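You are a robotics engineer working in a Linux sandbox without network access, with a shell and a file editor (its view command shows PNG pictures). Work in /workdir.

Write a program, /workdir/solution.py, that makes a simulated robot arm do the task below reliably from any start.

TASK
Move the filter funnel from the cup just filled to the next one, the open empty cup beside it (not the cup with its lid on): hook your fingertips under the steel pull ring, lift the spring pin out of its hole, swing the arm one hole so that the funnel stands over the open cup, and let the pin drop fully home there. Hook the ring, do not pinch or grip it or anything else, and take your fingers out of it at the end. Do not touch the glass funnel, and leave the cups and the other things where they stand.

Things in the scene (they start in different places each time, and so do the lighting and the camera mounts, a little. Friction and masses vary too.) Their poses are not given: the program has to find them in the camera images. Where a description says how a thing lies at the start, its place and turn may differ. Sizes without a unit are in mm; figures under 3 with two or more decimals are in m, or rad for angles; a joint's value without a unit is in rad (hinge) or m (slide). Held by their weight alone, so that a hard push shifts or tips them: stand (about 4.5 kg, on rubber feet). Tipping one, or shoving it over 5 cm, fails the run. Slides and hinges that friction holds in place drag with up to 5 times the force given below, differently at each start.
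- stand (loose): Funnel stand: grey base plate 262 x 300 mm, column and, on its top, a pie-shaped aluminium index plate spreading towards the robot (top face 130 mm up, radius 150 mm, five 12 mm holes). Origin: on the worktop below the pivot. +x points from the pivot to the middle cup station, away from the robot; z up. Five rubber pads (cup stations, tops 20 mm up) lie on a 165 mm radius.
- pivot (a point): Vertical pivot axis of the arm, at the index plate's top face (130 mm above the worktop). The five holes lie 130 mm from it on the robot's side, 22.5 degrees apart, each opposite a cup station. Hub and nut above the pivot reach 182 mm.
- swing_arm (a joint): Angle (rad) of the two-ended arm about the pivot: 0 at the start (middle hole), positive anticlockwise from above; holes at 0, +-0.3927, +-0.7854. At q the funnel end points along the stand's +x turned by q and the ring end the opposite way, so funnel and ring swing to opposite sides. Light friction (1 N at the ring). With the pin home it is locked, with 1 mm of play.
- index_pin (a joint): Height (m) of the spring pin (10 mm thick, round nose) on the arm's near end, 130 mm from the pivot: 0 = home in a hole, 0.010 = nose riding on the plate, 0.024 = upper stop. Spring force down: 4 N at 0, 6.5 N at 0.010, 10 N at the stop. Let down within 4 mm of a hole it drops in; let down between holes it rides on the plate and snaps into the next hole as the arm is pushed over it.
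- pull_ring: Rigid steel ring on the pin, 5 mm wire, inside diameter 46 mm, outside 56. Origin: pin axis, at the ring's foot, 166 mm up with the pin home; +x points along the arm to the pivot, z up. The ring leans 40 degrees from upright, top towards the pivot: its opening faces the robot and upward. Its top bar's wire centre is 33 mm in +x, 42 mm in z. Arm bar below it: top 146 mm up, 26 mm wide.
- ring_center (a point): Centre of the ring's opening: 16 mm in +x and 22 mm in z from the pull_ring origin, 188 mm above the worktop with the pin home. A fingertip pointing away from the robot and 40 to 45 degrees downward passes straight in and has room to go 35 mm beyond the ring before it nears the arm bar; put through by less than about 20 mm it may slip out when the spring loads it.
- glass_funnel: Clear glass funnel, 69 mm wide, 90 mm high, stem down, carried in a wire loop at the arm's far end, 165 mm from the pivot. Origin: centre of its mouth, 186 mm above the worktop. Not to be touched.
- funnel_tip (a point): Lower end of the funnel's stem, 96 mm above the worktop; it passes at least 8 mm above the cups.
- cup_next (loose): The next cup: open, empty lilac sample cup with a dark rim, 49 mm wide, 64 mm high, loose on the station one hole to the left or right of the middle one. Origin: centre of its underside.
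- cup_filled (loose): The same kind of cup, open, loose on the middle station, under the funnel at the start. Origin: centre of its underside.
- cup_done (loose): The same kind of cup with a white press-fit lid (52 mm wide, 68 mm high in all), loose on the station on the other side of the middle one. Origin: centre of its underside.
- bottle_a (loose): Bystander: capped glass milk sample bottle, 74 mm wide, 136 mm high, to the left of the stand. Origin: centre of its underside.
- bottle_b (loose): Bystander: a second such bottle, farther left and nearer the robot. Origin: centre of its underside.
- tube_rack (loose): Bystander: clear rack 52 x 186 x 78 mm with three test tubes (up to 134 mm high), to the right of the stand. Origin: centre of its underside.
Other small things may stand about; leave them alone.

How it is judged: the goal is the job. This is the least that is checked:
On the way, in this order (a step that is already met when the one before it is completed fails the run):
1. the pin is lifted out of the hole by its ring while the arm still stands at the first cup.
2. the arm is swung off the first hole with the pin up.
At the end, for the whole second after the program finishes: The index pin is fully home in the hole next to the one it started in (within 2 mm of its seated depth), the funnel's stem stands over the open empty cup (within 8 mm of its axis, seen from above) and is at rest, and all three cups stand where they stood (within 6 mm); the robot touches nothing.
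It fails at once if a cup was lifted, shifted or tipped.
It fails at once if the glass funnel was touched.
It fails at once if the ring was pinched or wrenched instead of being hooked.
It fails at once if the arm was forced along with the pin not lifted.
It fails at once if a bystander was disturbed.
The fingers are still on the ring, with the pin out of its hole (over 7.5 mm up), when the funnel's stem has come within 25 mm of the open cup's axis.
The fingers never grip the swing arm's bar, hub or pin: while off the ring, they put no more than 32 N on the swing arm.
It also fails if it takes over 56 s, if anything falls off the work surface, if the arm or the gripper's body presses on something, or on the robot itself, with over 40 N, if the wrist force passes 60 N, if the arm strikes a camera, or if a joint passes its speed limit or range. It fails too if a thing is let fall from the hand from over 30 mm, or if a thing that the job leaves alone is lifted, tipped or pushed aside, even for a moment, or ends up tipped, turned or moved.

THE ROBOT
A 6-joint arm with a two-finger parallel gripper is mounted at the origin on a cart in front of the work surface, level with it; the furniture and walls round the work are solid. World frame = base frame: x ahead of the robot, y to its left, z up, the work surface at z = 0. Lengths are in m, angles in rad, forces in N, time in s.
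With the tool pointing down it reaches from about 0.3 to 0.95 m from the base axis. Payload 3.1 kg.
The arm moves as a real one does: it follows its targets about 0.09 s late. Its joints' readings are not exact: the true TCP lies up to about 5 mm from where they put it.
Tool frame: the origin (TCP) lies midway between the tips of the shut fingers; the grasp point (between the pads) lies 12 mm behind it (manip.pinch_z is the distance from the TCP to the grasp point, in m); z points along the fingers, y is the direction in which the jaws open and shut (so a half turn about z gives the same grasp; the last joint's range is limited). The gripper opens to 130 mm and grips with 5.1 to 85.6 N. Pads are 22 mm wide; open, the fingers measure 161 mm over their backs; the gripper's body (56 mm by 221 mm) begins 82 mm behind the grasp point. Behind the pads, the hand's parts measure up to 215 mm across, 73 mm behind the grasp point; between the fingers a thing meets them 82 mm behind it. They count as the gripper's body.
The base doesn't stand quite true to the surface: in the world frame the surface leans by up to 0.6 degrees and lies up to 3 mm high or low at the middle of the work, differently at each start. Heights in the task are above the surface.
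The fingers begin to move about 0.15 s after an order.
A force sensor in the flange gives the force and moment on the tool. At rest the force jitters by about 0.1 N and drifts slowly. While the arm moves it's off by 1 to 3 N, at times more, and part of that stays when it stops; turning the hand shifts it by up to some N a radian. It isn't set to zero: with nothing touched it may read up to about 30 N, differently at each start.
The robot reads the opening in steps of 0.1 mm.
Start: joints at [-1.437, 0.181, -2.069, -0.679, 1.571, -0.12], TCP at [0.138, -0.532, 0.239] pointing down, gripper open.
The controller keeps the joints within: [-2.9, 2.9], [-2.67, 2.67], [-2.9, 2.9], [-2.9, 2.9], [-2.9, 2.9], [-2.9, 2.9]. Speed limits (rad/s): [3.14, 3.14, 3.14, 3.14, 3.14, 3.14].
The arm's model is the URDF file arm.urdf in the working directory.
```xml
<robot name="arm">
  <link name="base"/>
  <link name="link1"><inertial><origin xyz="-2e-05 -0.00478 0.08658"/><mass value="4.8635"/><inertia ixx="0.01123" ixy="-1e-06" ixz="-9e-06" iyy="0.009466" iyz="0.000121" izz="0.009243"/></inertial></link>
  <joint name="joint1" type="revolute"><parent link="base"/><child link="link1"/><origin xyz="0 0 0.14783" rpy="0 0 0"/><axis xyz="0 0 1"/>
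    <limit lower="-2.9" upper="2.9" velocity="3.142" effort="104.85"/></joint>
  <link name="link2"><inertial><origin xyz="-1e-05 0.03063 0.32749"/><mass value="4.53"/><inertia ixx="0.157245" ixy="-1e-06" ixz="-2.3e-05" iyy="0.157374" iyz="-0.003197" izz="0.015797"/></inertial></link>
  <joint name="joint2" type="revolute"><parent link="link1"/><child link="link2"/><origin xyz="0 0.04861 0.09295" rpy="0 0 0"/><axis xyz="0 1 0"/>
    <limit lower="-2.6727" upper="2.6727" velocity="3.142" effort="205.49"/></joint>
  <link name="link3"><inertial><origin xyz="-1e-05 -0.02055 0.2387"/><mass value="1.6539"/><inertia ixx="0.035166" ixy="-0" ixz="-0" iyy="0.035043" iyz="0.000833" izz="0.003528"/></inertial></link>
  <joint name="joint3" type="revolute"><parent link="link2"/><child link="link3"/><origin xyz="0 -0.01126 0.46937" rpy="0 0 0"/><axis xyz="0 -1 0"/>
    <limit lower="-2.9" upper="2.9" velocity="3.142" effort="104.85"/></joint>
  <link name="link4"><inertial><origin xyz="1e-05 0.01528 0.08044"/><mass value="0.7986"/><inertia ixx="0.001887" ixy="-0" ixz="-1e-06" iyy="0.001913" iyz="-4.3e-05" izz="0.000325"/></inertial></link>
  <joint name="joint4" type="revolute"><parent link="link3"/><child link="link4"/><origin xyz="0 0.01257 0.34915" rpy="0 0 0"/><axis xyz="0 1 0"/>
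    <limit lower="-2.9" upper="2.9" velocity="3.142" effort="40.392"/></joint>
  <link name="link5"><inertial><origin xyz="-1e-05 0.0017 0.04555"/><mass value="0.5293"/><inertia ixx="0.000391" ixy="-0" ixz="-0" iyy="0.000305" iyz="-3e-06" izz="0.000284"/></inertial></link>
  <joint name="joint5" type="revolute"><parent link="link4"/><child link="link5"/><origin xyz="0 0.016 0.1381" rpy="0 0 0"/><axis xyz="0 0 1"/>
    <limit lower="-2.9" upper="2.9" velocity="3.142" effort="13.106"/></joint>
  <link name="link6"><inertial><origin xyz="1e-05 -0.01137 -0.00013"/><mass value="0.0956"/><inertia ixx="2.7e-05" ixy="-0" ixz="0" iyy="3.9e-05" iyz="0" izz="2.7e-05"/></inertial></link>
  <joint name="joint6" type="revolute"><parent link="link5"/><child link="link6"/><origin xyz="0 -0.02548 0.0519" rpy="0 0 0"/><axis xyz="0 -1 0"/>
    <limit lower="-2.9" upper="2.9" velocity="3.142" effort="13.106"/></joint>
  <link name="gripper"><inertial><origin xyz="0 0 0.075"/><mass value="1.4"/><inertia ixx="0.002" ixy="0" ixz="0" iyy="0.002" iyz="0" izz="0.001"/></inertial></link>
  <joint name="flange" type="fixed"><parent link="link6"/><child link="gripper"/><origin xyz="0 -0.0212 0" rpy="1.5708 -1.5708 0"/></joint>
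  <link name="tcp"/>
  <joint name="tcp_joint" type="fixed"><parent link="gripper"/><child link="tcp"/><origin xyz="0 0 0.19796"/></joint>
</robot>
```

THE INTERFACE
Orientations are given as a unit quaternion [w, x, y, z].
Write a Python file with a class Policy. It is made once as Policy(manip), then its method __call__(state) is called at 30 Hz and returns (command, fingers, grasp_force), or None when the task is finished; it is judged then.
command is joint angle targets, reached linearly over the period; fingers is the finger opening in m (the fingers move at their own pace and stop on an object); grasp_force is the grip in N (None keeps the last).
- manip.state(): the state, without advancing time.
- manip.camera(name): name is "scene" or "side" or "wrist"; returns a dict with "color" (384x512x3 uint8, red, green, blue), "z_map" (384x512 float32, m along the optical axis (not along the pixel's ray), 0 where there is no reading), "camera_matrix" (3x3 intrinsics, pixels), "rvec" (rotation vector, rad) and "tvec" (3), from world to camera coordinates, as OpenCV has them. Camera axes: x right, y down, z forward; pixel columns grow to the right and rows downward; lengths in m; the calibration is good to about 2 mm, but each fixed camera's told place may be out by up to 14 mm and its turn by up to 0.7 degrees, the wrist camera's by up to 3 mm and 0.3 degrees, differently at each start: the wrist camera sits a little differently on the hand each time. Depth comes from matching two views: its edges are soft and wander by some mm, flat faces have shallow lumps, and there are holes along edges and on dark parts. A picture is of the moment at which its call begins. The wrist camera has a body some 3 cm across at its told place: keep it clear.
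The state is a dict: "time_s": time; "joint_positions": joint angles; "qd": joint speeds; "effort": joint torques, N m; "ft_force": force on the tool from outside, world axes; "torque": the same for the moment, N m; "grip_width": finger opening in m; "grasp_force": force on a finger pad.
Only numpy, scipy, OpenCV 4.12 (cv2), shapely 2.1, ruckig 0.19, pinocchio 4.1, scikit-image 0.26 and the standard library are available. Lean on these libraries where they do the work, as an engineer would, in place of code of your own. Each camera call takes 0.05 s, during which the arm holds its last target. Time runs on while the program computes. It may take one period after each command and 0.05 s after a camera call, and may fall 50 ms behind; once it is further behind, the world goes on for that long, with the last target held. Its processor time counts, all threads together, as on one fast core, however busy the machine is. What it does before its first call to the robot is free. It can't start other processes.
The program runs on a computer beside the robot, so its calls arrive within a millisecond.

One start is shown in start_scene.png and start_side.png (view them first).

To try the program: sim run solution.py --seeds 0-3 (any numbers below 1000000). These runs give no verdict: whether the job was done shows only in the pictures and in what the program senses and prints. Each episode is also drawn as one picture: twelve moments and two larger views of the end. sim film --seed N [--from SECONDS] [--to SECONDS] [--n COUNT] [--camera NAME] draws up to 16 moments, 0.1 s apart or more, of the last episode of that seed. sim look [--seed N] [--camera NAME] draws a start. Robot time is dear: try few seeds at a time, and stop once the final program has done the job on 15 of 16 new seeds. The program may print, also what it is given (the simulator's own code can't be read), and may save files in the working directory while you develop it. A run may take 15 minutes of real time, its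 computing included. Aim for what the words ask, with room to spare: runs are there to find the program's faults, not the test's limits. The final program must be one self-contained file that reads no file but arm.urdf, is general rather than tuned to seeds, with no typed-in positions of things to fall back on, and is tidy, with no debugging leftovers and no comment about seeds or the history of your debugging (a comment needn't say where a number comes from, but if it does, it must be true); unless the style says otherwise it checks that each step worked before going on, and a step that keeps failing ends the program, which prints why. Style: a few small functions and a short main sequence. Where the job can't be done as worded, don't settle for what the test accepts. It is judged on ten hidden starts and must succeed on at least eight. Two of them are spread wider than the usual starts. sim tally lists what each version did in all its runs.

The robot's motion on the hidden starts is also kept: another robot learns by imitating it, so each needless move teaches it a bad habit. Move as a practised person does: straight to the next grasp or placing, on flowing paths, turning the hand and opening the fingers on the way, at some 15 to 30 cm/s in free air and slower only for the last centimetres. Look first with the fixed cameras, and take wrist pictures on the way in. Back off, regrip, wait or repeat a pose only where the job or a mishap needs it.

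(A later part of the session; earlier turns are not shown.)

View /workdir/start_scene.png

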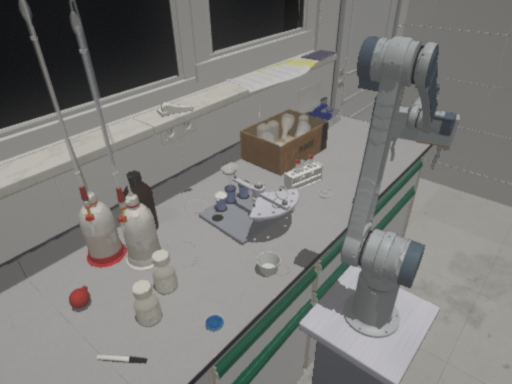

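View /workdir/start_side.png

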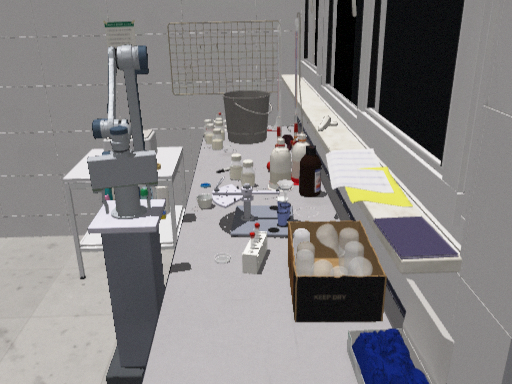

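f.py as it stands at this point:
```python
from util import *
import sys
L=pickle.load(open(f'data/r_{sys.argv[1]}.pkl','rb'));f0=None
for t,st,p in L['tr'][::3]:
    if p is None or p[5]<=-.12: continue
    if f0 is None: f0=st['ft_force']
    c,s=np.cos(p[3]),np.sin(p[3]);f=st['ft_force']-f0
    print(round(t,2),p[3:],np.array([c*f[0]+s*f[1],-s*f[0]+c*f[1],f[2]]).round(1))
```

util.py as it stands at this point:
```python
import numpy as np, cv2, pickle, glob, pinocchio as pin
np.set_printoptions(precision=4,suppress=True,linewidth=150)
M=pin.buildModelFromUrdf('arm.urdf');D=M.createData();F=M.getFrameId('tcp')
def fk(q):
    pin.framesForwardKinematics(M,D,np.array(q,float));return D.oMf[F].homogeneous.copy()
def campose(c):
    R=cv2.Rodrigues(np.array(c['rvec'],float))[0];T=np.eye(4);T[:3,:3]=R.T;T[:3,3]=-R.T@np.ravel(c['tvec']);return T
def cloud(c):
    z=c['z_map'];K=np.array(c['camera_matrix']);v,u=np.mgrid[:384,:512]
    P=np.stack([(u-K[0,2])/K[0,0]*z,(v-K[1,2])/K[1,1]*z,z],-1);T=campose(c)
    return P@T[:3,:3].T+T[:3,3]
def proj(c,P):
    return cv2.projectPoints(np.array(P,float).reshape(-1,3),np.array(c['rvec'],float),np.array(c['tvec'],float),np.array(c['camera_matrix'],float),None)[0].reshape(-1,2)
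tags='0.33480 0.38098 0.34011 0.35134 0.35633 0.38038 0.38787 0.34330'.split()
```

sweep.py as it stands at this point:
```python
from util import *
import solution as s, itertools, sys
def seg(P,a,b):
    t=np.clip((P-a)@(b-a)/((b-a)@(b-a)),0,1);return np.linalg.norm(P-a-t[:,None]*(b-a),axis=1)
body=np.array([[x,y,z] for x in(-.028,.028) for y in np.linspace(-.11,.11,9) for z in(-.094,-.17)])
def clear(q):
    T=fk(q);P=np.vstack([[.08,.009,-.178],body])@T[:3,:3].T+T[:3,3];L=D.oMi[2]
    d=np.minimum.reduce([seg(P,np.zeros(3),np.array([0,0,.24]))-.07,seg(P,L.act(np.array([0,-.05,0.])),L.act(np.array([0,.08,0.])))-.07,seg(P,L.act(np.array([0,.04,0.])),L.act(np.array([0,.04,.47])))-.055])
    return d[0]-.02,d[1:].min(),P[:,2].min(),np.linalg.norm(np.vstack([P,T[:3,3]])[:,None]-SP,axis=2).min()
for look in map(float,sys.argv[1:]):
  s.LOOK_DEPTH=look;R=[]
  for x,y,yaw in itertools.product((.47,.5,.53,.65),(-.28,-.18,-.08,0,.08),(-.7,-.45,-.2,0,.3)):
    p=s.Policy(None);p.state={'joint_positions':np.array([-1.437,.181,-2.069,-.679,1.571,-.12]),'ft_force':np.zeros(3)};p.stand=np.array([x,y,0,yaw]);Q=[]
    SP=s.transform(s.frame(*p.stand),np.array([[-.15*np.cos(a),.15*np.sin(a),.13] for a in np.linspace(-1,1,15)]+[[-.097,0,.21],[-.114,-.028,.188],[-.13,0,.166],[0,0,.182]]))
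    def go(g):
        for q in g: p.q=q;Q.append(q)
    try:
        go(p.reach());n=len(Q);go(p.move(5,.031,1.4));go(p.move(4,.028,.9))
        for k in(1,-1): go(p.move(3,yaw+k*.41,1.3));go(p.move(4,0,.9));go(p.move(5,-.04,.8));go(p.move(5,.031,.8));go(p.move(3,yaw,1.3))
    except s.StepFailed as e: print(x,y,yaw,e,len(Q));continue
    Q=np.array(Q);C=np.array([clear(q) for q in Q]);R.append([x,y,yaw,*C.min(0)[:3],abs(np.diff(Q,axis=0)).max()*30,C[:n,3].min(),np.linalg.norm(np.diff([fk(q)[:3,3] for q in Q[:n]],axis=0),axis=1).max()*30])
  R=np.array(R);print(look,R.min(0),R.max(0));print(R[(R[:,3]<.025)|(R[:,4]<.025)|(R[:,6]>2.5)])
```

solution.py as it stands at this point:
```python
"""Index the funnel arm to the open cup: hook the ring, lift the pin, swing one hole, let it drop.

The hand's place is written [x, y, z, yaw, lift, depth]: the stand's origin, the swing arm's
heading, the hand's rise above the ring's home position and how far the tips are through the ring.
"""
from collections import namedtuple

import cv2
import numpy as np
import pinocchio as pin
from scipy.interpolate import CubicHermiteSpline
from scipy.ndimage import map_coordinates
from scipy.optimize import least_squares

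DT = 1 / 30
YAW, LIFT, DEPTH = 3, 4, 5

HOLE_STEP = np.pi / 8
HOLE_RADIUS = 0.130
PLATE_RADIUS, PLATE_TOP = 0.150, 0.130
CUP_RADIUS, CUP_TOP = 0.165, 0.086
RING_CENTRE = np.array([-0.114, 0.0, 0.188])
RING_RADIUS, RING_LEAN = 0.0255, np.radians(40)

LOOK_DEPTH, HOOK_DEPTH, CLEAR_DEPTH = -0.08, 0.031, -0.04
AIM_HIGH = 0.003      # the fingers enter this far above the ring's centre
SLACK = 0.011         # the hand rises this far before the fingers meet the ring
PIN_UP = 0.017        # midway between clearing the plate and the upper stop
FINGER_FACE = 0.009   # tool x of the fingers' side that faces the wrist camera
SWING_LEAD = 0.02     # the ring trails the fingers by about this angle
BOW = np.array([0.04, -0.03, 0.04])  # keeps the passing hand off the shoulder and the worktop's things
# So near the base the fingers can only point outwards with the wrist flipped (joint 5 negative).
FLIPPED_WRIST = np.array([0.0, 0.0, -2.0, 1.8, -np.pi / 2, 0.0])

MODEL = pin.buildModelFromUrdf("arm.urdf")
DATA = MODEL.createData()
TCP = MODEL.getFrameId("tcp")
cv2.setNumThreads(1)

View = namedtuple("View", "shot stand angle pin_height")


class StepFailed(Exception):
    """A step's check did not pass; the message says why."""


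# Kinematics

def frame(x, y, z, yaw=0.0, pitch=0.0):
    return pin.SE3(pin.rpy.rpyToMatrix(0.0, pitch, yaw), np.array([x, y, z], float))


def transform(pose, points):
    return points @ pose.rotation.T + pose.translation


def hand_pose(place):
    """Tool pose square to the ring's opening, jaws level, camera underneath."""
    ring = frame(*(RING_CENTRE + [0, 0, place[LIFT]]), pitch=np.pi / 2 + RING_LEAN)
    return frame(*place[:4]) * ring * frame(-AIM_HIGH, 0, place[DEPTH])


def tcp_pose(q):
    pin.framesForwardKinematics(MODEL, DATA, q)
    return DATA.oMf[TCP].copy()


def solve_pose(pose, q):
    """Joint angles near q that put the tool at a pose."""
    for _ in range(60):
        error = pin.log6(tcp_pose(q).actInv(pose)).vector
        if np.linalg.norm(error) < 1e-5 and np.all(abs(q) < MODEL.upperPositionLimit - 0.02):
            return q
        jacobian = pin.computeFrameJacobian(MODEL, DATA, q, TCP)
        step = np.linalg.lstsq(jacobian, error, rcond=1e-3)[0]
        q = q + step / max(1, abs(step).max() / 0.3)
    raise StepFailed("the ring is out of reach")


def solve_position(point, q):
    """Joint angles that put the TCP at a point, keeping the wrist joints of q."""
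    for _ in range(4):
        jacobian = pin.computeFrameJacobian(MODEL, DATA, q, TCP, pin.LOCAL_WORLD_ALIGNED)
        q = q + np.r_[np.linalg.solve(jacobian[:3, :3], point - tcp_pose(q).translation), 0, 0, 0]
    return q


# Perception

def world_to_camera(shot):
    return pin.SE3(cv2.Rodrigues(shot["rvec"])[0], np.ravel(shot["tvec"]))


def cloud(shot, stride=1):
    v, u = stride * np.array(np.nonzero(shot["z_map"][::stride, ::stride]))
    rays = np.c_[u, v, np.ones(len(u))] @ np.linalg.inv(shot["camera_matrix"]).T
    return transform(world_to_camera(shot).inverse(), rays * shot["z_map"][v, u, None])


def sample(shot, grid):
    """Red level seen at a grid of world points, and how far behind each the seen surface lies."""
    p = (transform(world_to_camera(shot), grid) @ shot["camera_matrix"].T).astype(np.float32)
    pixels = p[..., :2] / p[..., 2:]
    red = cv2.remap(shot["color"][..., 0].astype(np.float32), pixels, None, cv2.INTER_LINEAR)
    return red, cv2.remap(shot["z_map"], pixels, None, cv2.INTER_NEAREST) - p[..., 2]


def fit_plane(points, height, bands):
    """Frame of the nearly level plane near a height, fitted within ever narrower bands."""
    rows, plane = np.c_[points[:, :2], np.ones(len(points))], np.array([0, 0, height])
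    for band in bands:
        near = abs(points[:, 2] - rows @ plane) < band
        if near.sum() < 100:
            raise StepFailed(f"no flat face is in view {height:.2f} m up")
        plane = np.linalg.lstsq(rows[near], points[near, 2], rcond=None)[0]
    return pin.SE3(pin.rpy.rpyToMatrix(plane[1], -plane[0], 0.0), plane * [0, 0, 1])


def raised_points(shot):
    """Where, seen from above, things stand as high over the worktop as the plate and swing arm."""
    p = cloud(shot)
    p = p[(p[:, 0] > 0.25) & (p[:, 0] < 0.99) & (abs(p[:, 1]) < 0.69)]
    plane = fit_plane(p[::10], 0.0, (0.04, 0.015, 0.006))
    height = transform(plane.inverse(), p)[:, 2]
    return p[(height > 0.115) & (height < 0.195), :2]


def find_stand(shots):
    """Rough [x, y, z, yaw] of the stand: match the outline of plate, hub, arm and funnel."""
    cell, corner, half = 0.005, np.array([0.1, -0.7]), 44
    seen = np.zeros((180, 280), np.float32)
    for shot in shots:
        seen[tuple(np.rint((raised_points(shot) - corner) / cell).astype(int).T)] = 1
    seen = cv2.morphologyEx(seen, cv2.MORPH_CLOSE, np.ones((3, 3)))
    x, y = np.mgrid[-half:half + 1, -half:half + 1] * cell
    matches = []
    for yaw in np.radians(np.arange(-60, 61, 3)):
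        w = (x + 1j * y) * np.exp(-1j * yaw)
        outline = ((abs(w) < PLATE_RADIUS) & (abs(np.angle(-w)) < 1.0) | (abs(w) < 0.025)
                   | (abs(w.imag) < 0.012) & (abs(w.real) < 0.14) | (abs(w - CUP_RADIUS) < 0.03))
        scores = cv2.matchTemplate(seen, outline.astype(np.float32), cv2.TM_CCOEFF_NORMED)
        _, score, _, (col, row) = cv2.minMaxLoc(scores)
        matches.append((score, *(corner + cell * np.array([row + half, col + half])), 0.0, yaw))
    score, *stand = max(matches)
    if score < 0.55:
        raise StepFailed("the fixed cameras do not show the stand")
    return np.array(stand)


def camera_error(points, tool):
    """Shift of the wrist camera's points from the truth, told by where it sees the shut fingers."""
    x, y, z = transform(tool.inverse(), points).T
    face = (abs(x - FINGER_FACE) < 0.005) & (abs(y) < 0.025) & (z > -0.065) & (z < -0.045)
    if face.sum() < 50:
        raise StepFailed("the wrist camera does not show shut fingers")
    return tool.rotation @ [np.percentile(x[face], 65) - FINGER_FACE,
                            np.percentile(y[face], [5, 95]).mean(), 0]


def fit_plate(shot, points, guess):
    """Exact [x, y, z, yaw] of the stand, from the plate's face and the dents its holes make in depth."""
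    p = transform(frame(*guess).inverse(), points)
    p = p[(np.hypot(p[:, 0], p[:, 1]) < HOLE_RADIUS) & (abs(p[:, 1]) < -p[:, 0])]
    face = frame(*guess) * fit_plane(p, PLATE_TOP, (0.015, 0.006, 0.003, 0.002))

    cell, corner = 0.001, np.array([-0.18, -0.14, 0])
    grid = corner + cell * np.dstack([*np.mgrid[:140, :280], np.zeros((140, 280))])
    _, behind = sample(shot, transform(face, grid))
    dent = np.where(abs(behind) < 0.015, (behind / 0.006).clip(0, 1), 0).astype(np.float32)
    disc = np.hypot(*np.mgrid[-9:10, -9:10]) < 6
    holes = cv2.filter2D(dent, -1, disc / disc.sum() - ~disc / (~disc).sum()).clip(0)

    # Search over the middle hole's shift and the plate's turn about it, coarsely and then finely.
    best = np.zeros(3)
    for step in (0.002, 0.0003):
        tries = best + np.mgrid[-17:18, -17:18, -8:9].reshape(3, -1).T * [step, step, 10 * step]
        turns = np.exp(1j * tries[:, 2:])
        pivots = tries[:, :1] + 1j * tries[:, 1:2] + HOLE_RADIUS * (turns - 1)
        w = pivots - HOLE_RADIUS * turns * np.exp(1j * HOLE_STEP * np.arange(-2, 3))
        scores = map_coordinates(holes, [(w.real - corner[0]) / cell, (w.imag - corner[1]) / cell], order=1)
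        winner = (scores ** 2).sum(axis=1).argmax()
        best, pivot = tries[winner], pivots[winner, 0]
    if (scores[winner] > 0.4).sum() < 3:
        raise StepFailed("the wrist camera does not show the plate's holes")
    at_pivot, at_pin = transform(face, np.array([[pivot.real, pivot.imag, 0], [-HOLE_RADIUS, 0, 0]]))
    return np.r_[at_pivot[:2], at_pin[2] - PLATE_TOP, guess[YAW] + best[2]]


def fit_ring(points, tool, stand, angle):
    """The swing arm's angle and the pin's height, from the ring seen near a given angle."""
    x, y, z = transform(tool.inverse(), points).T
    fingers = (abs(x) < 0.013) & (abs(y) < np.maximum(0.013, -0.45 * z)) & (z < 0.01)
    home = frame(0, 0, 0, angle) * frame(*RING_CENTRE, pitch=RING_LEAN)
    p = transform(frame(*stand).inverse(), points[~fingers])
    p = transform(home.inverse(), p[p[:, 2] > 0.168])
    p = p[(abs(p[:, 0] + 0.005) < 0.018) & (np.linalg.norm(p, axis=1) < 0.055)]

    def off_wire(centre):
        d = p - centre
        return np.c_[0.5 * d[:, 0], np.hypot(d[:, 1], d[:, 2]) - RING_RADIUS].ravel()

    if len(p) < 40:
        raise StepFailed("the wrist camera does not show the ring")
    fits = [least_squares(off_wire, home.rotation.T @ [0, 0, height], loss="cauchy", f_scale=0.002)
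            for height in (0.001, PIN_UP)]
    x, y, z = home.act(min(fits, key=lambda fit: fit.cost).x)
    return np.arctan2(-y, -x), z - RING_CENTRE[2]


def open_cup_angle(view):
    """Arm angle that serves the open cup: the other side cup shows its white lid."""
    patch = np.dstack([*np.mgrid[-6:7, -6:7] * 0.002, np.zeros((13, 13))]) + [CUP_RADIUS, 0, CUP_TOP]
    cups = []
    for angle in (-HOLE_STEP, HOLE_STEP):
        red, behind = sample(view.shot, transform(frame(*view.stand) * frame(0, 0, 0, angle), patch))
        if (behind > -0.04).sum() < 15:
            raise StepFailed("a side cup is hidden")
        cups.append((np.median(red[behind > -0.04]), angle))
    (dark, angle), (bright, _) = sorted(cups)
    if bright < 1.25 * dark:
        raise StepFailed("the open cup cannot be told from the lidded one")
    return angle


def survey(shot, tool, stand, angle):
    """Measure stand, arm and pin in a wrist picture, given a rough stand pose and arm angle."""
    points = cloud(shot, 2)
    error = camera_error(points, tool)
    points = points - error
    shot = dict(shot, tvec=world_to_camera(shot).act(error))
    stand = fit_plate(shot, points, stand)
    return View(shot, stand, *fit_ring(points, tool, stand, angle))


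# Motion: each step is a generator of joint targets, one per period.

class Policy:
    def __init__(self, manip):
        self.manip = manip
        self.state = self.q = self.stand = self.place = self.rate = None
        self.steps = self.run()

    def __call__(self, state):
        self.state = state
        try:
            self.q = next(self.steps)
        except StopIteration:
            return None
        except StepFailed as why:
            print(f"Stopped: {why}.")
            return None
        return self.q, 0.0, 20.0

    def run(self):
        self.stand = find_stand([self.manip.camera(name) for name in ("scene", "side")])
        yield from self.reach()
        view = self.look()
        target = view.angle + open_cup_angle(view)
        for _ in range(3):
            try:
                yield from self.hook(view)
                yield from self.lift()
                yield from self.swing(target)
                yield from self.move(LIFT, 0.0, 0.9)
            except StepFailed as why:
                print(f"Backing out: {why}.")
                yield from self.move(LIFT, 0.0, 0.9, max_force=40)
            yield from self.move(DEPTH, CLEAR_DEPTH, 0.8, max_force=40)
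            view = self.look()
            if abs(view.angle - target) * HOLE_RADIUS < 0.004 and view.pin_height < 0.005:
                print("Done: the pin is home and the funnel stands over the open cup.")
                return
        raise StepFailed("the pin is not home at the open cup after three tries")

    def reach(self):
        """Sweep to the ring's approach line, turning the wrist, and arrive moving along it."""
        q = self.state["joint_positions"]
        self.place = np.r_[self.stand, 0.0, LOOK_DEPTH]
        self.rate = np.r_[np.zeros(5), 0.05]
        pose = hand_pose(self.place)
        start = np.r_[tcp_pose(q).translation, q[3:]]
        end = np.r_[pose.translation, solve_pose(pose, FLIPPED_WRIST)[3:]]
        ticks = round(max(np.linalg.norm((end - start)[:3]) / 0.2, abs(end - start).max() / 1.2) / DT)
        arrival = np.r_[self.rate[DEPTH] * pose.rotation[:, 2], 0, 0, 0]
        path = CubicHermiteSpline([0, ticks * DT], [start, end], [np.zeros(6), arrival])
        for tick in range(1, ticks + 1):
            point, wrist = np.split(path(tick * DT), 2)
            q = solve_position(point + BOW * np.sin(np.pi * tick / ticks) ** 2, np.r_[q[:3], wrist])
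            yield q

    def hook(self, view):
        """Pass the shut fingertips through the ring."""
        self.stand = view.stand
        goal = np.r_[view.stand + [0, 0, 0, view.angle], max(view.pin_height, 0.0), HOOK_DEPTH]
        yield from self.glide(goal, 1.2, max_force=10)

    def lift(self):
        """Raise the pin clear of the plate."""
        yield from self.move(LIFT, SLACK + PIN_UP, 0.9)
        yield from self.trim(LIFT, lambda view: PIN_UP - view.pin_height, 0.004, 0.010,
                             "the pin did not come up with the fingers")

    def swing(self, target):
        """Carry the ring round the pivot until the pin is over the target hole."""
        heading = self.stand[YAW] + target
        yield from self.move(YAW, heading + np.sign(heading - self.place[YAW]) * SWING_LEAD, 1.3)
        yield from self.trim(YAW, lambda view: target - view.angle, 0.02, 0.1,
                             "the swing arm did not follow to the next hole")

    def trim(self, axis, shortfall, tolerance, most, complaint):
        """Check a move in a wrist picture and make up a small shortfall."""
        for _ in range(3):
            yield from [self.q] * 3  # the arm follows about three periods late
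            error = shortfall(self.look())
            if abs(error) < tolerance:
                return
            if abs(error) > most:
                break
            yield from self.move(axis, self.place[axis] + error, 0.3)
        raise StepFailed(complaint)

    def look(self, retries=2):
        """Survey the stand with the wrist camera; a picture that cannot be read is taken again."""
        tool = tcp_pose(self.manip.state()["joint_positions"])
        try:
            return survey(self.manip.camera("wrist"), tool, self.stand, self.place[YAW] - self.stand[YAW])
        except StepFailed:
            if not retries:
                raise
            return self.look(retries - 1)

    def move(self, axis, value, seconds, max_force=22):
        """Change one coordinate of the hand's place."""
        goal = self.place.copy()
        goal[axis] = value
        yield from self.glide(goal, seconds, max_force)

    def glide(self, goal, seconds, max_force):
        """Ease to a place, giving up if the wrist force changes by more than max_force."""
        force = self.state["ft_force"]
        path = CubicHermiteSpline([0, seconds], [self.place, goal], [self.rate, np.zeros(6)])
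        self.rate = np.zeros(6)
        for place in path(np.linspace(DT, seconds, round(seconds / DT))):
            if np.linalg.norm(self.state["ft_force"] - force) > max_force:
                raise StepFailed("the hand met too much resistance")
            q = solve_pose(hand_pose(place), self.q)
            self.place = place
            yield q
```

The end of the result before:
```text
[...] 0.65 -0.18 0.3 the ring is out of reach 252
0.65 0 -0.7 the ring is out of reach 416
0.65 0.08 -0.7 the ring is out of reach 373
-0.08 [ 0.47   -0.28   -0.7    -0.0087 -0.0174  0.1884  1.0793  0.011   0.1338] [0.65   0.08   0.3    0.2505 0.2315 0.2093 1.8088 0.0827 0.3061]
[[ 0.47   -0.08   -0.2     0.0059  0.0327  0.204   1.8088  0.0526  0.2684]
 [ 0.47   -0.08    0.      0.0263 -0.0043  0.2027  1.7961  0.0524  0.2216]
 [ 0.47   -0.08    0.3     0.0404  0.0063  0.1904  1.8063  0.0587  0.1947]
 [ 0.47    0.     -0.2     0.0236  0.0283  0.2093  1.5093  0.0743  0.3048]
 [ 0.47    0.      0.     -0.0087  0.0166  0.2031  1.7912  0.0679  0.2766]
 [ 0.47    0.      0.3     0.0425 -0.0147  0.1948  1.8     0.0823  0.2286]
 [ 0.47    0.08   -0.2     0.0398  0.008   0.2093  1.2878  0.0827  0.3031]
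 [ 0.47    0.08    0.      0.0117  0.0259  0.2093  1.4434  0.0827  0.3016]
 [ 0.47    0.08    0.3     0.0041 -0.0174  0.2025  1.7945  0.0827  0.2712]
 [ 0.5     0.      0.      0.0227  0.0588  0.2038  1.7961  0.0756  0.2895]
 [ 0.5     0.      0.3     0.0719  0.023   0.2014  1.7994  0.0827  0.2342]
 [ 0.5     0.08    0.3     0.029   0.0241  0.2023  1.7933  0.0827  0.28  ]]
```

```bash
cd /workdir; sed -i 's/(R\[:,6\]>2.5)/(R[:,7]<.05)/' sweep.py; python3 sweep.py -0.08 | grep -v reach
```

```text
-0.08 [ 0.47   -0.28   -0.7    -0.0087 -0.0174  0.1884  1.0793  0.011   0.1338] [0.65   0.08   0.3    0.2505 0.2315 0.2093 1.8088 0.0827 0.3061]
[[ 0.47   -0.28   -0.7     0.1027  0.1184  0.2079  1.804   0.014   0.249 ]
 [ 0.47   -0.28   -0.45    0.0856  0.1035  0.2022  1.7967  0.0194  0.1879]
 [ 0.47   -0.28   -0.2     0.1195  0.0755  0.2023  1.7961  0.011   0.1519]
 [ 0.47   -0.28    0.      0.1201  0.0773  0.1965  1.8002  0.0143  0.1338]
 [ 0.47   -0.18   -0.7     0.0702  0.0855  0.2093  1.5828  0.0255  0.3039]
 [ 0.47   -0.18   -0.45    0.0439  0.0643  0.2059  1.7963  0.0349  0.2575]
 [ 0.47   -0.18   -0.2     0.0516  0.0353  0.2019  1.7949  0.0302  0.1987]
 [ 0.47   -0.18    0.      0.071   0.0265  0.1986  1.7927  0.0259  0.1748]
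 [ 0.47   -0.18    0.3     0.0953  0.0396  0.1884  1.8036  0.0354  0.1534]
 [ 0.47   -0.08   -0.7     0.0515  0.0605  0.2093  1.348   0.0333  0.3045]
 [ 0.47   -0.08   -0.45    0.0466  0.0426  0.2093  1.4899  0.0444  0.3061]
 [ 0.47   -0.08   -0.2     0.0059  0.0327  0.204   1.8088  0.0526  0.2684]
 [ 0.47   -0.08    0.      0.0263 -0.0043  0.2027  1.7961  0.0524  0.2216]
 [ 0.47   -0.08    0.3     0.0404  0.0063  0.1904  1.8063  0.0587  0.1947]
 [ 0.47    0.     -0.2     0.0236  0.0283  0.2093  1.5093  0.0743  0.3048]
 [ 0.47    0.      0.     -0.0087  0.0166  0.2031  1.7912  0.0679  0.2766]
 [ 0.47    0.      0.3     0.0425 -0.0147  0.1948  1.8     0.0823  0.2286]
 [ 0.47    0.08   -0.2     0.0398  0.008   0.2093  1.2878  0.0827  0.3031]
 [ 0.47    0.08    0.      0.0117  0.0259  0.2093  1.4434  0.0827  0.3016]
 [ 0.47    0.08    0.3     0.0041 -0.0174  0.2025  1.7945  0.0827  0.2712]
 [ 0.5    -0.28   -0.7     0.1327  0.1485  0.2086  1.7938  0.0259  0.2601]
 [ 0.5    -0.28   -0.45    0.1099  0.1276  0.2029  1.7895  0.0265  0.198 ]
 [ 0.5    -0.28   -0.2     0.1406  0.1041  0.2016  1.8058  0.0197  0.1599]
 [ 0.5    -0.28    0.      0.1449  0.0903  0.2004  1.8083  0.0171  0.1395]
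 [ 0.5    -0.18   -0.7     0.0993  0.1079  0.2093  1.5384  0.0303  0.3022]
 [ 0.5    -0.18   -0.45    0.0749  0.0964  0.2066  1.7942  0.0416  0.2691]
 [ 0.5    -0.18   -0.2     0.0741  0.0722  0.2018  1.8039  0.0391  0.2092]
 [ 0.5    -0.18    0.      0.1024  0.0582  0.2031  1.8087  0.0337  0.1822]
 [ 0.5    -0.18    0.3     0.1189  0.0611  0.1912  1.8063  0.0452  0.1575]
 [ 0.5    -0.08   -0.7     0.084   0.0854  0.2093  1.3334  0.0396  0.3056]
 [ 0.5     0.      0.      0.0227  0.0588  0.2038  1.7961  0.0756  0.2895]
 [ 0.5     0.      0.3     0.0719  0.023   0.2014  1.7994  0.0827  0.2342]
 [ 0.5     0.08    0.3     0.029   0.0241  0.2023  1.7933  0.0827  0.28  ]
 [ 0.53   -0.28   -0.7     0.1624  0.1733  0.209   1.791   0.031   0.2729]
 [ 0.53   -0.28   -0.45    0.1354  0.1504  0.2036  1.7903  0.0355  0.2102]
 [ 0.53   -0.28   -0.2     0.1583  0.1269  0.2015  1.7964  0.0287  0.1682]
 [ 0.53   -0.28    0.      0.1709  0.1     0.2037  1.7947  0.0254  0.1459]
 [ 0.53   -0.18   -0.7     0.1287  0.1303  0.2093  1.4972  0.0353  0.3016]
 [ 0.53   -0.18   -0.45    0.1053  0.1271  0.207   1.8065  0.0498  0.2826]
 [ 0.53   -0.18   -0.2     0.0981  0.1086  0.2021  1.8003  0.0475  0.2192]
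 [ 0.53   -0.18    0.      0.132   0.0891  0.2022  1.803   0.0425  0.1892]
 [ 0.53   -0.08   -0.7     0.1157  0.1097  0.2093  1.3081  0.0481  0.304 ]]
```

```bash
cd /workdir; sed -n '1,/^    return d\[0\]/p' sweep.py > sw2.py; cat >> sw2.py <<'E'
for bow in [(0,0,0),(.04,-.03,.04),(0,0,.06),(0,-.05,.06),(.02,-.03,.07),(.02,-.06,.05),(.02,-.06,.07),(.03,-.05,.08),(.02,-.09,.06)]:
  s.BOW=np.array(bow);R=[]
  for r,b,dy in itertools.product((.5,.54,.62),(-.5,-.35,-.2,-.05,.1),(-.35,-.15,0,.15,.35)):
    p=s.Policy(None);p.state={'joint_positions':np.array([-1.437,.181,-2.069,-.679,1.571,-.12])};p.stand=np.array([r*np.cos(b),r*np.sin(b),0,b+dy])
    SP=s.transform(s.frame(*p.stand),np.array([[-.15*np.cos(a),.15*np.sin(a),.13] for a in np.linspace(-1,1,15)]+[[-.097,0,.21],[-.114,-.028,.188],[-.13,0,.166],[0,0,.182]]))
    R.append([r,*np.min([clear(q) for q in list(p.reach())[::2]],0)])
  R=np.array(R);print(bow,R.min(0)[1:],R[R[:,0]>.51].min(0)[1:])
E
python3 sw2.py
```

```text
(0, 0, 0) [-0.     -0.0043  0.1613  0.0088] [0.0359 0.0234 0.1665 0.0088]
(0.04, -0.03, 0.04) [0.0174 0.0173 0.1985 0.009 ] [0.0557 0.0639 0.2019 0.0126]
(0, 0, 0.06) [0.0023 0.0027 0.212  0.037 ] [0.0386 0.0306 0.2187 0.044 ]
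(0, -0.05, 0.06) [0.0051 0.0073 0.2141 0.036 ] [0.0422 0.0419 0.2193 0.0476]
(0.02, -0.03, 0.07) [0.0118 0.0126 0.2213 0.0395] [0.0494 0.0536 0.2279 0.043 ]
(0.02, -0.06, 0.05) [0.0124 0.0134 0.2072 0.0229] [0.0501 0.0563 0.2102 0.0293]
(0.02, -0.06, 0.07) [0.013  0.0139 0.2225 0.0402] [0.0509 0.0589 0.2278 0.0417]
(0.03, -0.05, 0.08) [0.0161 0.0164 0.2292 0.0456] [0.0545 0.0653 0.2356 0.048 ]
(0.02, -0.09, 0.06) [0.0139 0.0151 0.2157 0.0302] [0.0522 0.063  0.2185 0.0415]
```

```bash
cd /workdir; sed -i 's/^BOW = .*/BOW = np.array([0.03, -0.04, 0.08])  # arcs the approach clear of the shoulder and the stand/' solution.py; cat solution.py tail.py > dbg.py; sim run dbg.py --seeds 7-10
cp dbg.py fault.py; cat >> fault.py <<'E'
    n=0
    def swing(s,target):
        s.n+=1
        if s.n==1: yield from s.move(YAW,s.stand[YAW]+.75*target,1.3)
        else: yield from _P.swing(s,target)
E
sim run fault.py --seeds 6; python3 f.py 0.38787 | awk 'NR%2==0'
```

```text
seed 7: ran (10.48 s)
  peaks (forces smoothed over 0.04 s; joint_speed as a share of its limit): {'wrist_N': 11.95, 'joint_speed': 0.46}
  printed:
    0.34330 [ 0.56   0.01   0.    -0.209]
    t3.23 [ 0.5699  0.0116  0.0061 -0.2014] hand 0.0 arm 2.3 pin 0.4
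    t5.48 [ 0.5698  0.0107  0.0059 -0.2014] hand 2.3 arm 1.0 pin 18.1
    t6.93 [ 0.5694  0.0092  0.0063 -0.2074] hand 56.0 arm 56.0 pin 18.7
    t7.38 [ 0.5695  0.0096  0.0062 -0.2014] hand 53.4 arm 53.2 pin 18.3
    t9.13 [ 0.5697  0.0105  0.0062 -0.2014] hand 53.4 arm 53.4 pin -0.0
    Done: the pin is home and the funnel stands over the open cup.
seed 8: ran (9.87 s)
  peaks (forces smoothed over 0.04 s; joint_speed as a share of its limit): {'wrist_N': 11.7, 'joint_speed': 0.58}
  printed:
    0.35442 [ 0.585 -0.06   0.     0.   ]
    t3.07 [ 0.5727 -0.0492  0.0035  0.011 ] hand 0.0 arm 0.6 pin 0.4
    t5.32 [ 0.573  -0.0496  0.0034  0.005 ] hand 0.6 arm 1.1 pin 17.2
    t6.77 [ 0.5736 -0.0483  0.0027  0.011 ] hand -53.1 arm -48.8 pin 18.9
    t8.52 [ 0.573  -0.0487  0.0026  0.008 ] hand -53.1 arm -49.7 pin 1.4
    Done: the pin is home and the funnel stands over the open cup.
seed 9: ran (10.17 s)
  peaks (forces smoothed over 0.04 s; joint_speed as a share of its limit): {'wrist_N': 9.7, 'joint_speed': 0.58}
  printed:
    0.34191 [ 0.53  -0.065  0.     0.209]
    t3.37 [ 0.5401 -0.0661  0.0033  0.2464] hand 0.0 arm 0.5 pin 0.4
    t5.62 [ 0.5396 -0.0667  0.004   0.2404] hand 0.5 arm 0.3 pin 16.2
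    t7.07 [ 0.5394 -0.0636  0.0035  0.2554] hand -53.2 arm -51.9 pin 17.4
    t8.82 [ 0.5397 -0.0647  0.0035  0.2494] hand -53.2 arm -51.9 pin 0.9
    Done: the pin is home and the funnel stands over the open cup.
seed 10: ran (9.73 s)
  peaks (forces smoothed over 0.04 s; joint_speed as a share of its limit): {'wrist_N': 9.76, 'joint_speed': 0.57}
  printed:
    0.34765 [ 0.535 -0.145  0.    -0.262]
    t2.93 [ 0.5408 -0.1487  0.0054 -0.2078] hand 0.0 arm 0.8 pin 0.2
    t5.18 [ 0.5417 -0.149   0.0053 -0.2108] hand 0.8 arm 0.7 pin 16.6
    t6.63 [ 0.5415 -0.1498  0.0054 -0.2168] hand 54.5 arm 54.1 pin 16.6
    t8.38 [ 0.5414 -0.1503  0.0051 -0.2138] hand 54.5 arm 52.8 pin 0.2
    Done: the pin is home and the funnel stands over the open cup.
seed 7 drawn, picture: /workdir/pics/film_21_7.png
seed 8 drawn, picture: /workdir/pics/film_21_8.png
seed 9 drawn, picture: /workdir/pics/film_21_9.png
seed 10 drawn, picture: /workdir/pics/film_21_10.png
4 run
seed 6: ran (15.17 s)
  peaks (forces smoothed over 0.04 s; joint_speed as a share of its limit): {'wrist_N': 11.2, 'joint_speed': 0.58}
  printed:
    0.38787 [ 0.56  -0.115  0.    -0.105]
    t3.07 [ 0.5437 -0.1254  0.0083 -0.1077] hand 0.0 arm 0.0 pin 0.3
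    t5.32 [ 0.5431 -0.1253  0.0083 -0.1137] hand 0.0 arm 0.7 pin 17.3
    t8.37 [ 0.5439 -0.1238  0.0081 -0.1107] hand -38.3 arm -33.0 pin 9.5
    t10.62 [ 0.5439 -0.1238  0.0081 -0.1107] hand -33.0 arm -33.5 pin 16.8
    t12.07 [ 0.544  -0.1232  0.0079 -0.1107] hand -53.6 arm -50.3 pin 18.0
    t13.82 [ 0.5439 -0.1238  0.0078 -0.1107] hand -53.6 arm -50.7 pin 1.1
    Done: the pin is home and the funnel stands over the open cup.
seed 6 drawn, picture: /workdir/pics/film_22_6.png
1 run
0.3 [-0.1047  0.     -0.08  ] [-0.4 -0.6 -1.2]
0.5 [-0.1047  0.     -0.08  ] [-0.   0.1 -0.1]
0.7 [-0.1047  0.     -0.08  ] [-1.  -0.2  0.2]
0.9 [-0.1047  0.     -0.08  ] [-1.4 -0.7  0.2]
1.1 [-0.1047  0.     -0.08  ] [-3.5 -0.9 -0. ]
1.3 [-0.1047  0.     -0.08  ] [ 0.8 -0.5  1.5]
1.5 [-0.1047  0.     -0.08  ] [-5.2 -4.5  2.9]
1.7 [-0.1047  0.     -0.08  ] [-4.4 -4.   3.9]
1.9 [-0.1047  0.     -0.08  ] [-3.1 -4.8  4.5]
2.1 [-0.1047  0.     -0.08  ] [-1.5 -5.9  5.8]
2.3 [-0.1047  0.     -0.08  ] [ 0.  -4.6  5.3]
2.5 [-0.1047  0.     -0.08  ] [ 2.3 -7.1  5.6]
2.7 [-0.1047  0.     -0.08  ] [ 1.8 -5.2  4.1]
2.9 [-0.1047  0.     -0.08  ] [ 1.7 -6.2  2.9]
3.15 [-0.1047  0.     -0.0782] [ 2.6 -5.8  3.4]
3.35 [-0.105   0.     -0.0615] [ 2.4 -5.2  3.7]
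3.55 [-0.1056  0.0001 -0.0382] [ 2.5 -6.6  2.5]
3.75 [-0.1063  0.0002 -0.0128] [ 2.3 -6.6  2.8]
3.95 [-0.107   0.0002  0.0101] [ 3.3 -5.4  2.4]
4.15 [-0.1075  0.0003  0.0262] [ 3.2 -5.8  2.4]
4.35 [-0.1077  0.0004  0.031 ] [ 2.6 -5.3  2.8]
4.55 [-0.1077  0.0049  0.031 ] [ 2.2 -5.8  2.6]
4.75 [-0.1077  0.0134  0.031 ] [ 2.9 -6.3 -2.3]
4.95 [-0.1077  0.0221  0.031 ] [ 3.4 -5.8 -4.6]
5.15 [-0.1077  0.0276  0.031 ] [ 3.6 -5.8 -6.8]
5.4 [-0.1082  0.028   0.031 ] [ 2.6 -5.9 -6.5]
5.6 [-0.1327  0.028   0.031 ] [ 0.2 -7.9 -6.7]
5.8 [-0.184  0.028  0.031] [ -1.4 -12.1  -6.3]
6.0 [-0.2493  0.028   0.031 ] [ -0.5 -11.6  -6.5]
6.2 [-0.3156  0.028   0.031 ] [  2.3 -11.6  -5.5]
6.4 [-0.3701  0.028   0.031 ] [  3.2 -12.2  -6.8]
6.6 [-0.4    0.028  0.031] [  3.8 -11.7  -6.7]
6.8 [-0.4022  0.0263  0.031 ] [  3.8 -11.4  -6. ]
7.0 [-0.4022  0.0193  0.031 ] [ -0.1 -11.7  -4.3]
7.2 [-0.4022  0.0102  0.031 ] [ -0.2 -10.5   4.7]
7.4 [-0.4022  0.0025  0.031 ] [ 4.  -5.3  3.7]
7.6 [-0.4022  0.      0.0306] [ 4.  -5.9  2.8]
7.8 [-0.4022  0.      0.0164] [ 4.3 -5.7  2.4]
8.0 [-0.4022  0.     -0.0089] [ 4.9 -6.1  2. ]
8.2 [-0.4022  0.     -0.032 ] [ 3.7 -6.3  3. ]
8.45 [-0.4021  0.     -0.0398] [ 3.7 -5.6  3. ]
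8.65 [-0.3985  0.0009 -0.033 ] [ 3.6 -5.2  3.5]
8.85 [-0.391   0.0028 -0.0189] [ 3.  -6.2  3.8]
9.05 [-0.3819  0.0051 -0.0015] [ 3.5 -6.1  3.3]
9.25 [-0.373   0.0074  0.0152] [ 3.4 -6.3  3.1]
9.45 [-0.3666  0.009   0.0273] [ 3.4 -5.8  2.6]
9.65 [-0.3646  0.0096  0.031 ] [ 3.7 -5.3  2.7]
9.85 [-0.3646  0.0126  0.031 ] [ 3.2 -5.7  2.4]
10.05 [-0.3646  0.0182  0.031 ] [ 3.6 -5.3  2.9]
10.25 [-0.3646  0.0241  0.031 ] [ 4.5 -6.  -5.2]
10.45 [-0.3646  0.0277  0.031 ] [ 3.4 -5.8 -6.2]
10.7 [-0.3649  0.028   0.031 ] [ 2.6 -6.1 -6.2]
10.9 [-0.3781  0.028   0.031 ] [ 2.4 -7.  -6.5]
11.1 [-0.4058  0.028   0.031 ] [  1.5 -12.1  -6.3]
11.3 [-0.4409  0.028   0.031 ] [  1.7 -12.3  -6. ]
11.5 [-0.4767  0.028   0.031 ] [  2.2 -11.7  -6.1]
11.7 [-0.5061  0.028   0.031 ] [  2.6 -11.4  -5.6]
11.9 [-0.5222  0.028   0.031 ] [  1.8 -11.8  -5.9]
12.15 [-0.5234  0.0279  0.031 ] [  2.5 -11.6  -6. ]
12.35 [-0.5234  0.0233  0.031 ] [  1.6 -11.9  -4.2]
12.55 [-0.5234  0.0148  0.031 ] [  0.5 -11.   -3. ]
12.75 [-0.5234  0.0059  0.031 ] [ -0.5 -11.6  -1.5]
12.95 [-0.5234  0.0004  0.031 ] [ 3.1 -7.4  3.8]
13.15 [-0.5234  0.      0.0257] [ 5.3 -5.1  1.9]
13.35 [-0.5234  0.      0.0043] [ 4.9 -6.4  2.1]
13.55 [-0.5234  0.     -0.0216] [ 4.  -5.5  2.2]
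13.75 [-0.5234  0.     -0.0386] [ 4.7 -5.5  3.4]
```

```bash
cd /workdir; cat > k2.py <<'E'
from util import *
import solution as s
for x in (.5,.56,.62):
 for y in (-.27,-.21,-.12,0,.06):
  o=[]
  for d in (.031,-.04):
   for k in (1,-1):
    q=s.FLIPPED_WRIST;yaw=-.2
    try:
        while abs(yaw)<1.6: q=s.solve_pose(s.hand_pose(np.array([x,y,0,yaw,0,d])),q);yaw+=k*.02
    except s.StepFailed: pass
    o.append((round(yaw-k*.43,2),int(abs(q).argmax())+1))
  print(x,y,o)
E
python3 k2.py
for i in 11 12 13 14 15 16 17 18 19 20 21 22; do sim look --seed $i --camera scene; done
```

```text
0.5 -0.27 [(0.29, 4), (-1.17, 4), (0.17, 4), (-1.17, 4)]
0.5 -0.21 [(0.43, 4), (-1.17, 4), (0.29, 4), (-1.17, 4)]
0.5 -0.12 [(0.63, 4), (-1.17, 4), (0.49, 4), (-1.07, 4)]
0.5 0 [(0.89, 4), (-1.01, 4), (0.73, 4), (-0.85, 4)]
0.5 0.06 [(1.01, 4), (-0.87, 4), (0.85, 4), (-0.73, 4)]
0.56 -0.27 [(0.25, 4), (-1.17, 4), (0.17, 4), (-1.15, 4)]
0.56 -0.21 [(0.39, 4), (-1.17, 4), (0.27, 4), (-1.09, 4)]
0.56 -0.12 [(0.57, 4), (-1.09, 4), (0.45, 4), (-0.99, 4)]
0.56 0 [(0.79, 4), (-0.91, 4), (0.67, 4), (-0.79, 4)]
0.56 0.06 [(0.89, 4), (-0.79, 4), (0.79, 4), (-0.67, 4)]
0.62 -0.27 [(0.21, 4), (-1.11, 4), (0.13, 4), (-1.05, 4)]
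0.62 -0.21 [(0.33, 4), (-1.07, 4), (0.25, 4), (-0.99, 4)]
0.62 -0.12 [(0.49, 4), (-0.97, 4), (0.41, 4), (-0.89, 4)]
0.62 0 [(0.71, 4), (-0.81, 4), (0.61, 4), (-0.71, 4)]
0.62 0.06 [(0.79, 4), (-0.71, 4), (0.71, 4), (-0.61, 4)]
picture: /workdir/pics/look_1.png
picture: /workdir/pics/look_2.png
picture: /workdir/pics/look_3.png
picture: /workdir/pics/look_4.png
picture: /workdir/pics/look_5.png
picture: /workdir/pics/look_6.png
picture: /workdir/pics/look_7.png
picture: /workdir/pics/look_8.png
picture: /workdir/pics/look_9.png
picture: /workdir/pics/look_10.png
picture: /workdir/pics/look_11.png
picture: /workdir/pics/look_12.png
```

```bash
cd /workdir; python3 - <<'E'
s=open('solution.py').read()
a=s.index('    """Tool pose square');b=s.index("    return frame(*place[:4]) * ring")
s=s[:a]+'''    """Tool pose square to the ring's opening, jaws level, camera underneath.

    Where the ring faces far away from the base, the hand goes a little askew to keep joint 4 in range.
    """
    turn = place[YAW] - np.arctan2(place[1], place[0])
    skew = np.clip(np.clip(turn, -0.8, 0.8) - turn, -0.35, 0.35)
    ring = frame(*(RING_CENTRE + [0, 0, place[LIFT]]), skew, np.pi / 2 + RING_LEAN)
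'''+s[b:]
open('solution.py','w').write(s)
E
python3 k2.py; cat solution.py tail.py > dbg.py; sed 's/turn, -0.8, 0.8/turn, -0.15, 0.15/' dbg.py > fault.py; sim run fault.py --seeds 1;sim run fault.py --seeds 0
```

```text
0.5 -0.27 [(0.57, 4), (-1.17, 4), (0.47, 4), (-1.17, 4)]
0.5 -0.21 [(0.71, 4), (-1.17, 4), (0.59, 4), (-1.17, 4)]
0.5 -0.12 [(0.91, 4), (-1.17, 4), (0.77, 4), (-1.17, 4)]
0.5 0 [(1.17, 4), (-1.17, 4), (1.03, 4), (-1.15, 4)]
0.5 0.06 [(1.17, 4), (-1.15, 4), (1.15, 4), (-1.03, 4)]
0.56 -0.27 [(0.53, 4), (-1.17, 4), (0.45, 4), (-1.17, 4)]
0.56 -0.21 [(0.65, 4), (-1.17, 4), (0.57, 4), (-1.17, 4)]
0.56 -0.12 [(0.85, 4), (-1.17, 4), (0.73, 4), (-1.17, 4)]
0.56 0 [(1.07, 4), (-1.17, 4), (0.97, 4), (-1.07, 4)]
0.56 0.06 [(1.17, 4), (-1.07, 4), (1.07, 4), (-0.95, 4)]
0.62 -0.27 [(0.47, 4), (-1.17, 4), (0.41, 4), (-1.17, 4)]
0.62 -0.21 [(0.59, 4), (-1.17, 4), (0.53, 4), (-1.17, 4)]
0.62 -0.12 [(0.77, 4), (-1.17, 4), (0.69, 4), (-1.17, 4)]
0.62 0 [(0.97, 4), (-1.07, 4), (0.89, 4), (-0.99, 4)]
0.62 0.06 [(1.07, 4), (-0.97, 4), (0.99, 4), (-0.89, 4)]
seed 1: ran (10.87 s)
  peaks (forces smoothed over 0.04 s; joint_speed as a share of its limit): {'wrist_N': 11.04, 'joint_speed': 0.58}
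  printed:
    0.38098 [ 0.555 -0.12   0.     0.052]
    t3.17 [ 0.5408 -0.1186  0.0052  0.0204] hand 0.0 arm 0.7 pin 0.2
    t5.42 [ 0.5417 -0.1189  0.0049  0.0204] hand 0.7 arm 0.1 pin 16.7
    t6.87 [ 0.5418 -0.1195  0.0052  0.0204] hand 54.3 arm 59.0 pin 15.7
    t7.32 [ 0.5418 -0.1195  0.0052  0.0204] hand 47.0 arm 54.7 pin 16.1
    t7.77 [ 0.5418 -0.1195  0.0051  0.0204] hand 44.1 arm 51.5 pin 16.1
    t9.52 [ 0.5415 -0.1191  0.005   0.0234] hand 44.1 arm 52.0 pin 0.4
    Done: the pin is home and the funnel stands over the open cup.
seed 1 drawn, picture: /workdir/pics/film_23_1.png
1 run
seed 0: ran (10.15 s)
  peaks (forces smoothed over 0.04 s; joint_speed as a share of its limit): {'wrist_N': 12.22, 'joint_speed': 0.57}
  printed:
    0.33480 [ 0.555 -0.215  0.    -0.367]
    t2.90 [ 0.5663 -0.2077  0.0073 -0.3465] hand 0.0 arm 0.0 pin 0.4
    t5.15 [ 0.5667 -0.2076  0.0071 -0.3555] hand 0.0 arm 1.1 pin 17.3
    t6.60 [ 0.5669 -0.2062  0.0069 -0.3495] hand -53.6 arm -58.5 pin 17.0
    t7.05 [ 0.567  -0.2058  0.007  -0.3465] hand -46.1 arm -51.6 pin 16.8
    t8.80 [ 0.5666 -0.2069  0.0069 -0.3555] hand -46.1 arm -50.8 pin 1.1
    Done: the pin is home and the funnel stands over the open cup.
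seed 0 drawn, picture: /workdir/pics/film_24_0.png
1 run
```

```bash
cd /workdir; python3 - <<'E'
s=open('solution.py').read()
o="    ring = frame(*(RING_CENTRE + [0, 0, place[LIFT]]), skew, np.pi / 2 + RING_LEAN)\n"
assert o in s
s=s.replace(o,"""    under_bar = frame(*(RING_CENTRE + [BAR_AHEAD, 0, place[LIFT]]), skew)
    ring = under_bar * frame(-BAR_AHEAD, 0, 0, pitch=np.pi / 2 + RING_LEAN)
""").replace("np.radians(40)\n","np.radians(40)\nBAR_AHEAD = 0.017     # from the ring's centre to its top bar, towards the pivot\n")
open('solution.py','w').write(s)
E
python3 k2.py | head -7; cat solution.py tail.py > dbg.py; sed 's/turn, -0.8, 0.8/turn, -0.15, 0.15/' dbg.py > fault.py; sim run fault.py --seeds 1; python3 f.py 0.38098 | tail -14; sim run solution.py --seeds 100-107
```

```text
0.5 -0.27 [(0.57, 4), (-1.17, 4), (0.47, 4), (-1.17, 4)]
0.5 -0.21 [(0.71, 4), (-1.17, 4), (0.59, 4), (-1.17, 4)]
0.5 -0.12 [(0.91, 4), (-1.17, 4), (0.79, 4), (-1.17, 4)]
0.5 0 [(1.17, 4), (-1.17, 4), (1.03, 4), (-1.15, 4)]
0.5 0.06 [(1.17, 4), (-1.17, 4), (1.15, 4), (-1.03, 4)]
0.56 -0.27 [(0.53, 4), (-1.17, 4), (0.45, 4), (-1.17, 4)]
0.56 -0.21 [(0.67, 4), (-1.17, 4), (0.57, 4), (-1.17, 4)]
seed 1: ran (9.97 s)
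  peaks (forces smoothed over 0.04 s; joint_speed as a share of its limit): {'wrist_N': 11.72, 'joint_speed': 0.57}
  printed:
    0.38098 [ 0.555 -0.12   0.     0.052]
    t3.17 [ 0.5411 -0.1185  0.0052  0.0234] hand 0.0 arm 0.3 pin 0.0
    t5.42 [ 0.5414 -0.1186  0.0049  0.0204] hand 0.3 arm 0.3 pin 17.2
    t6.87 [ 0.5415 -0.119   0.0052  0.0264] hand 53.9 arm 52.1 pin 16.3
    t8.62 [ 0.5421 -0.1194  0.005   0.0234] hand 53.9 arm 52.6 pin 0.2
    Done: the pin is home and the funnel stands over the open cup.
seed 1 drawn, picture: /workdir/pics/film_25_1.png
1 run
7.25 [0.4383 0.0193 0.031 ] [-14.1   8.7 -11.3]
7.35 [0.4383 0.0148 0.031 ] [-14.5   8.2  -9.9]
7.45 [0.4383 0.0102 0.031 ] [-13.6   8.5  -7.1]
7.55 [0.4383 0.0059 0.031 ] [-14.3   8.5  -6.2]
7.65 [0.4383 0.0025 0.031 ] [-7.7  6.2 -2.5]
7.75 [0.4383 0.0004 0.031 ] [-6.6  4.6 -3.1]
7.85 [0.4383 0.     0.0306] [-6.4  5.8 -4.1]
7.95 [0.4383 0.     0.0257] [-5.4  4.4 -4. ]
8.05 [0.4383 0.     0.0164] [-6.4  6.  -5.3]
8.15 [0.4383 0.     0.0043] [-5.6  4.7 -4.5]
8.25 [ 0.4383  0.     -0.0089] [-6.8  5.9 -4.6]
8.35 [ 0.4383  0.     -0.0216] [-6.9  5.8 -4.4]
8.45 [ 0.4383  0.     -0.032 ] [-5.3  5.5 -4.6]
8.55 [ 0.4383  0.     -0.0386] [-6.6  5.9 -3.7]
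seed 100: ran (9.8 s)
  peaks (forces smoothed over 0.04 s; joint_speed as a share of its limit): {'wrist_N': 11.09, 'joint_speed': 0.59}
  printed:
    Done: the pin is home and the funnel stands over the open cup.
seed 101: ran (10.67 s, 0.12 s of it while the program computed)
  peaks (forces smoothed over 0.04 s; joint_speed as a share of its limit): {'wrist_N': 11.96, 'joint_speed': 0.59}
  printed:
    Done: the pin is home and the funnel stands over the open cup.
seed 102: ran (9.77 s)
  peaks (forces smoothed over 0.04 s; joint_speed as a share of its limit): {'wrist_N': 12.35, 'joint_speed': 0.57}
  printed:
    Done: the pin is home and the funnel stands over the open cup.
seed 103: ran (10.23 s)
  peaks (forces smoothed over 0.04 s; joint_speed as a share of its limit): {'wrist_N': 10.73, 'joint_speed': 0.6}
  printed:
    Done: the pin is home and the funnel stands over the open cup.
seed 104: ran (10.12 s)
  peaks (forces smoothed over 0.04 s; joint_speed as a share of its limit): {'wrist_N': 9.72, 'joint_speed': 0.56}
  printed:
    Done: the pin is home and the funnel stands over the open cup.
seed 105: ran (10.12 s)
  peaks (forces smoothed over 0.04 s; joint_speed as a share of its limit): {'wrist_N': 12.05, 'joint_speed': 0.56}
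  printed:
    Done: the pin is home and the funnel stands over the open cup.
seed 106: ran (10.03 s)
  peaks (forces smoothed over 0.04 s; joint_speed as a share of its limit): {'wrist_N': 10.3, 'joint_speed': 0.61}
  printed:
    Done: the pin is home and the funnel stands over the open cup.
seed 107: ran (10.0 s)
  peaks (forces smoothed over 0.04 s; joint_speed as a share of its limit): {'wrist_N': 11.45, 'joint_speed': 0.58}
  printed:
    Done: the pin is home and the funnel stands over the open cup.
seed 100 drawn, picture: /workdir/pics/film_33_100.png
seed 101 drawn, picture: /workdir/pics/film_33_101.png
seed 102 drawn, picture: /workdir/pics/film_33_102.png
seed 103 drawn, picture: /workdir/pics/film_33_103.png
seed 104 drawn, picture: /workdir/pics/film_33_104.png
seed 105 drawn, picture: /workdir/pics/film_33_105.png
seed 106 drawn, picture: /workdir/pics/film_33_106.png
seed 107 drawn, picture: /workdir/pics/film_33_107.png
8 run
```

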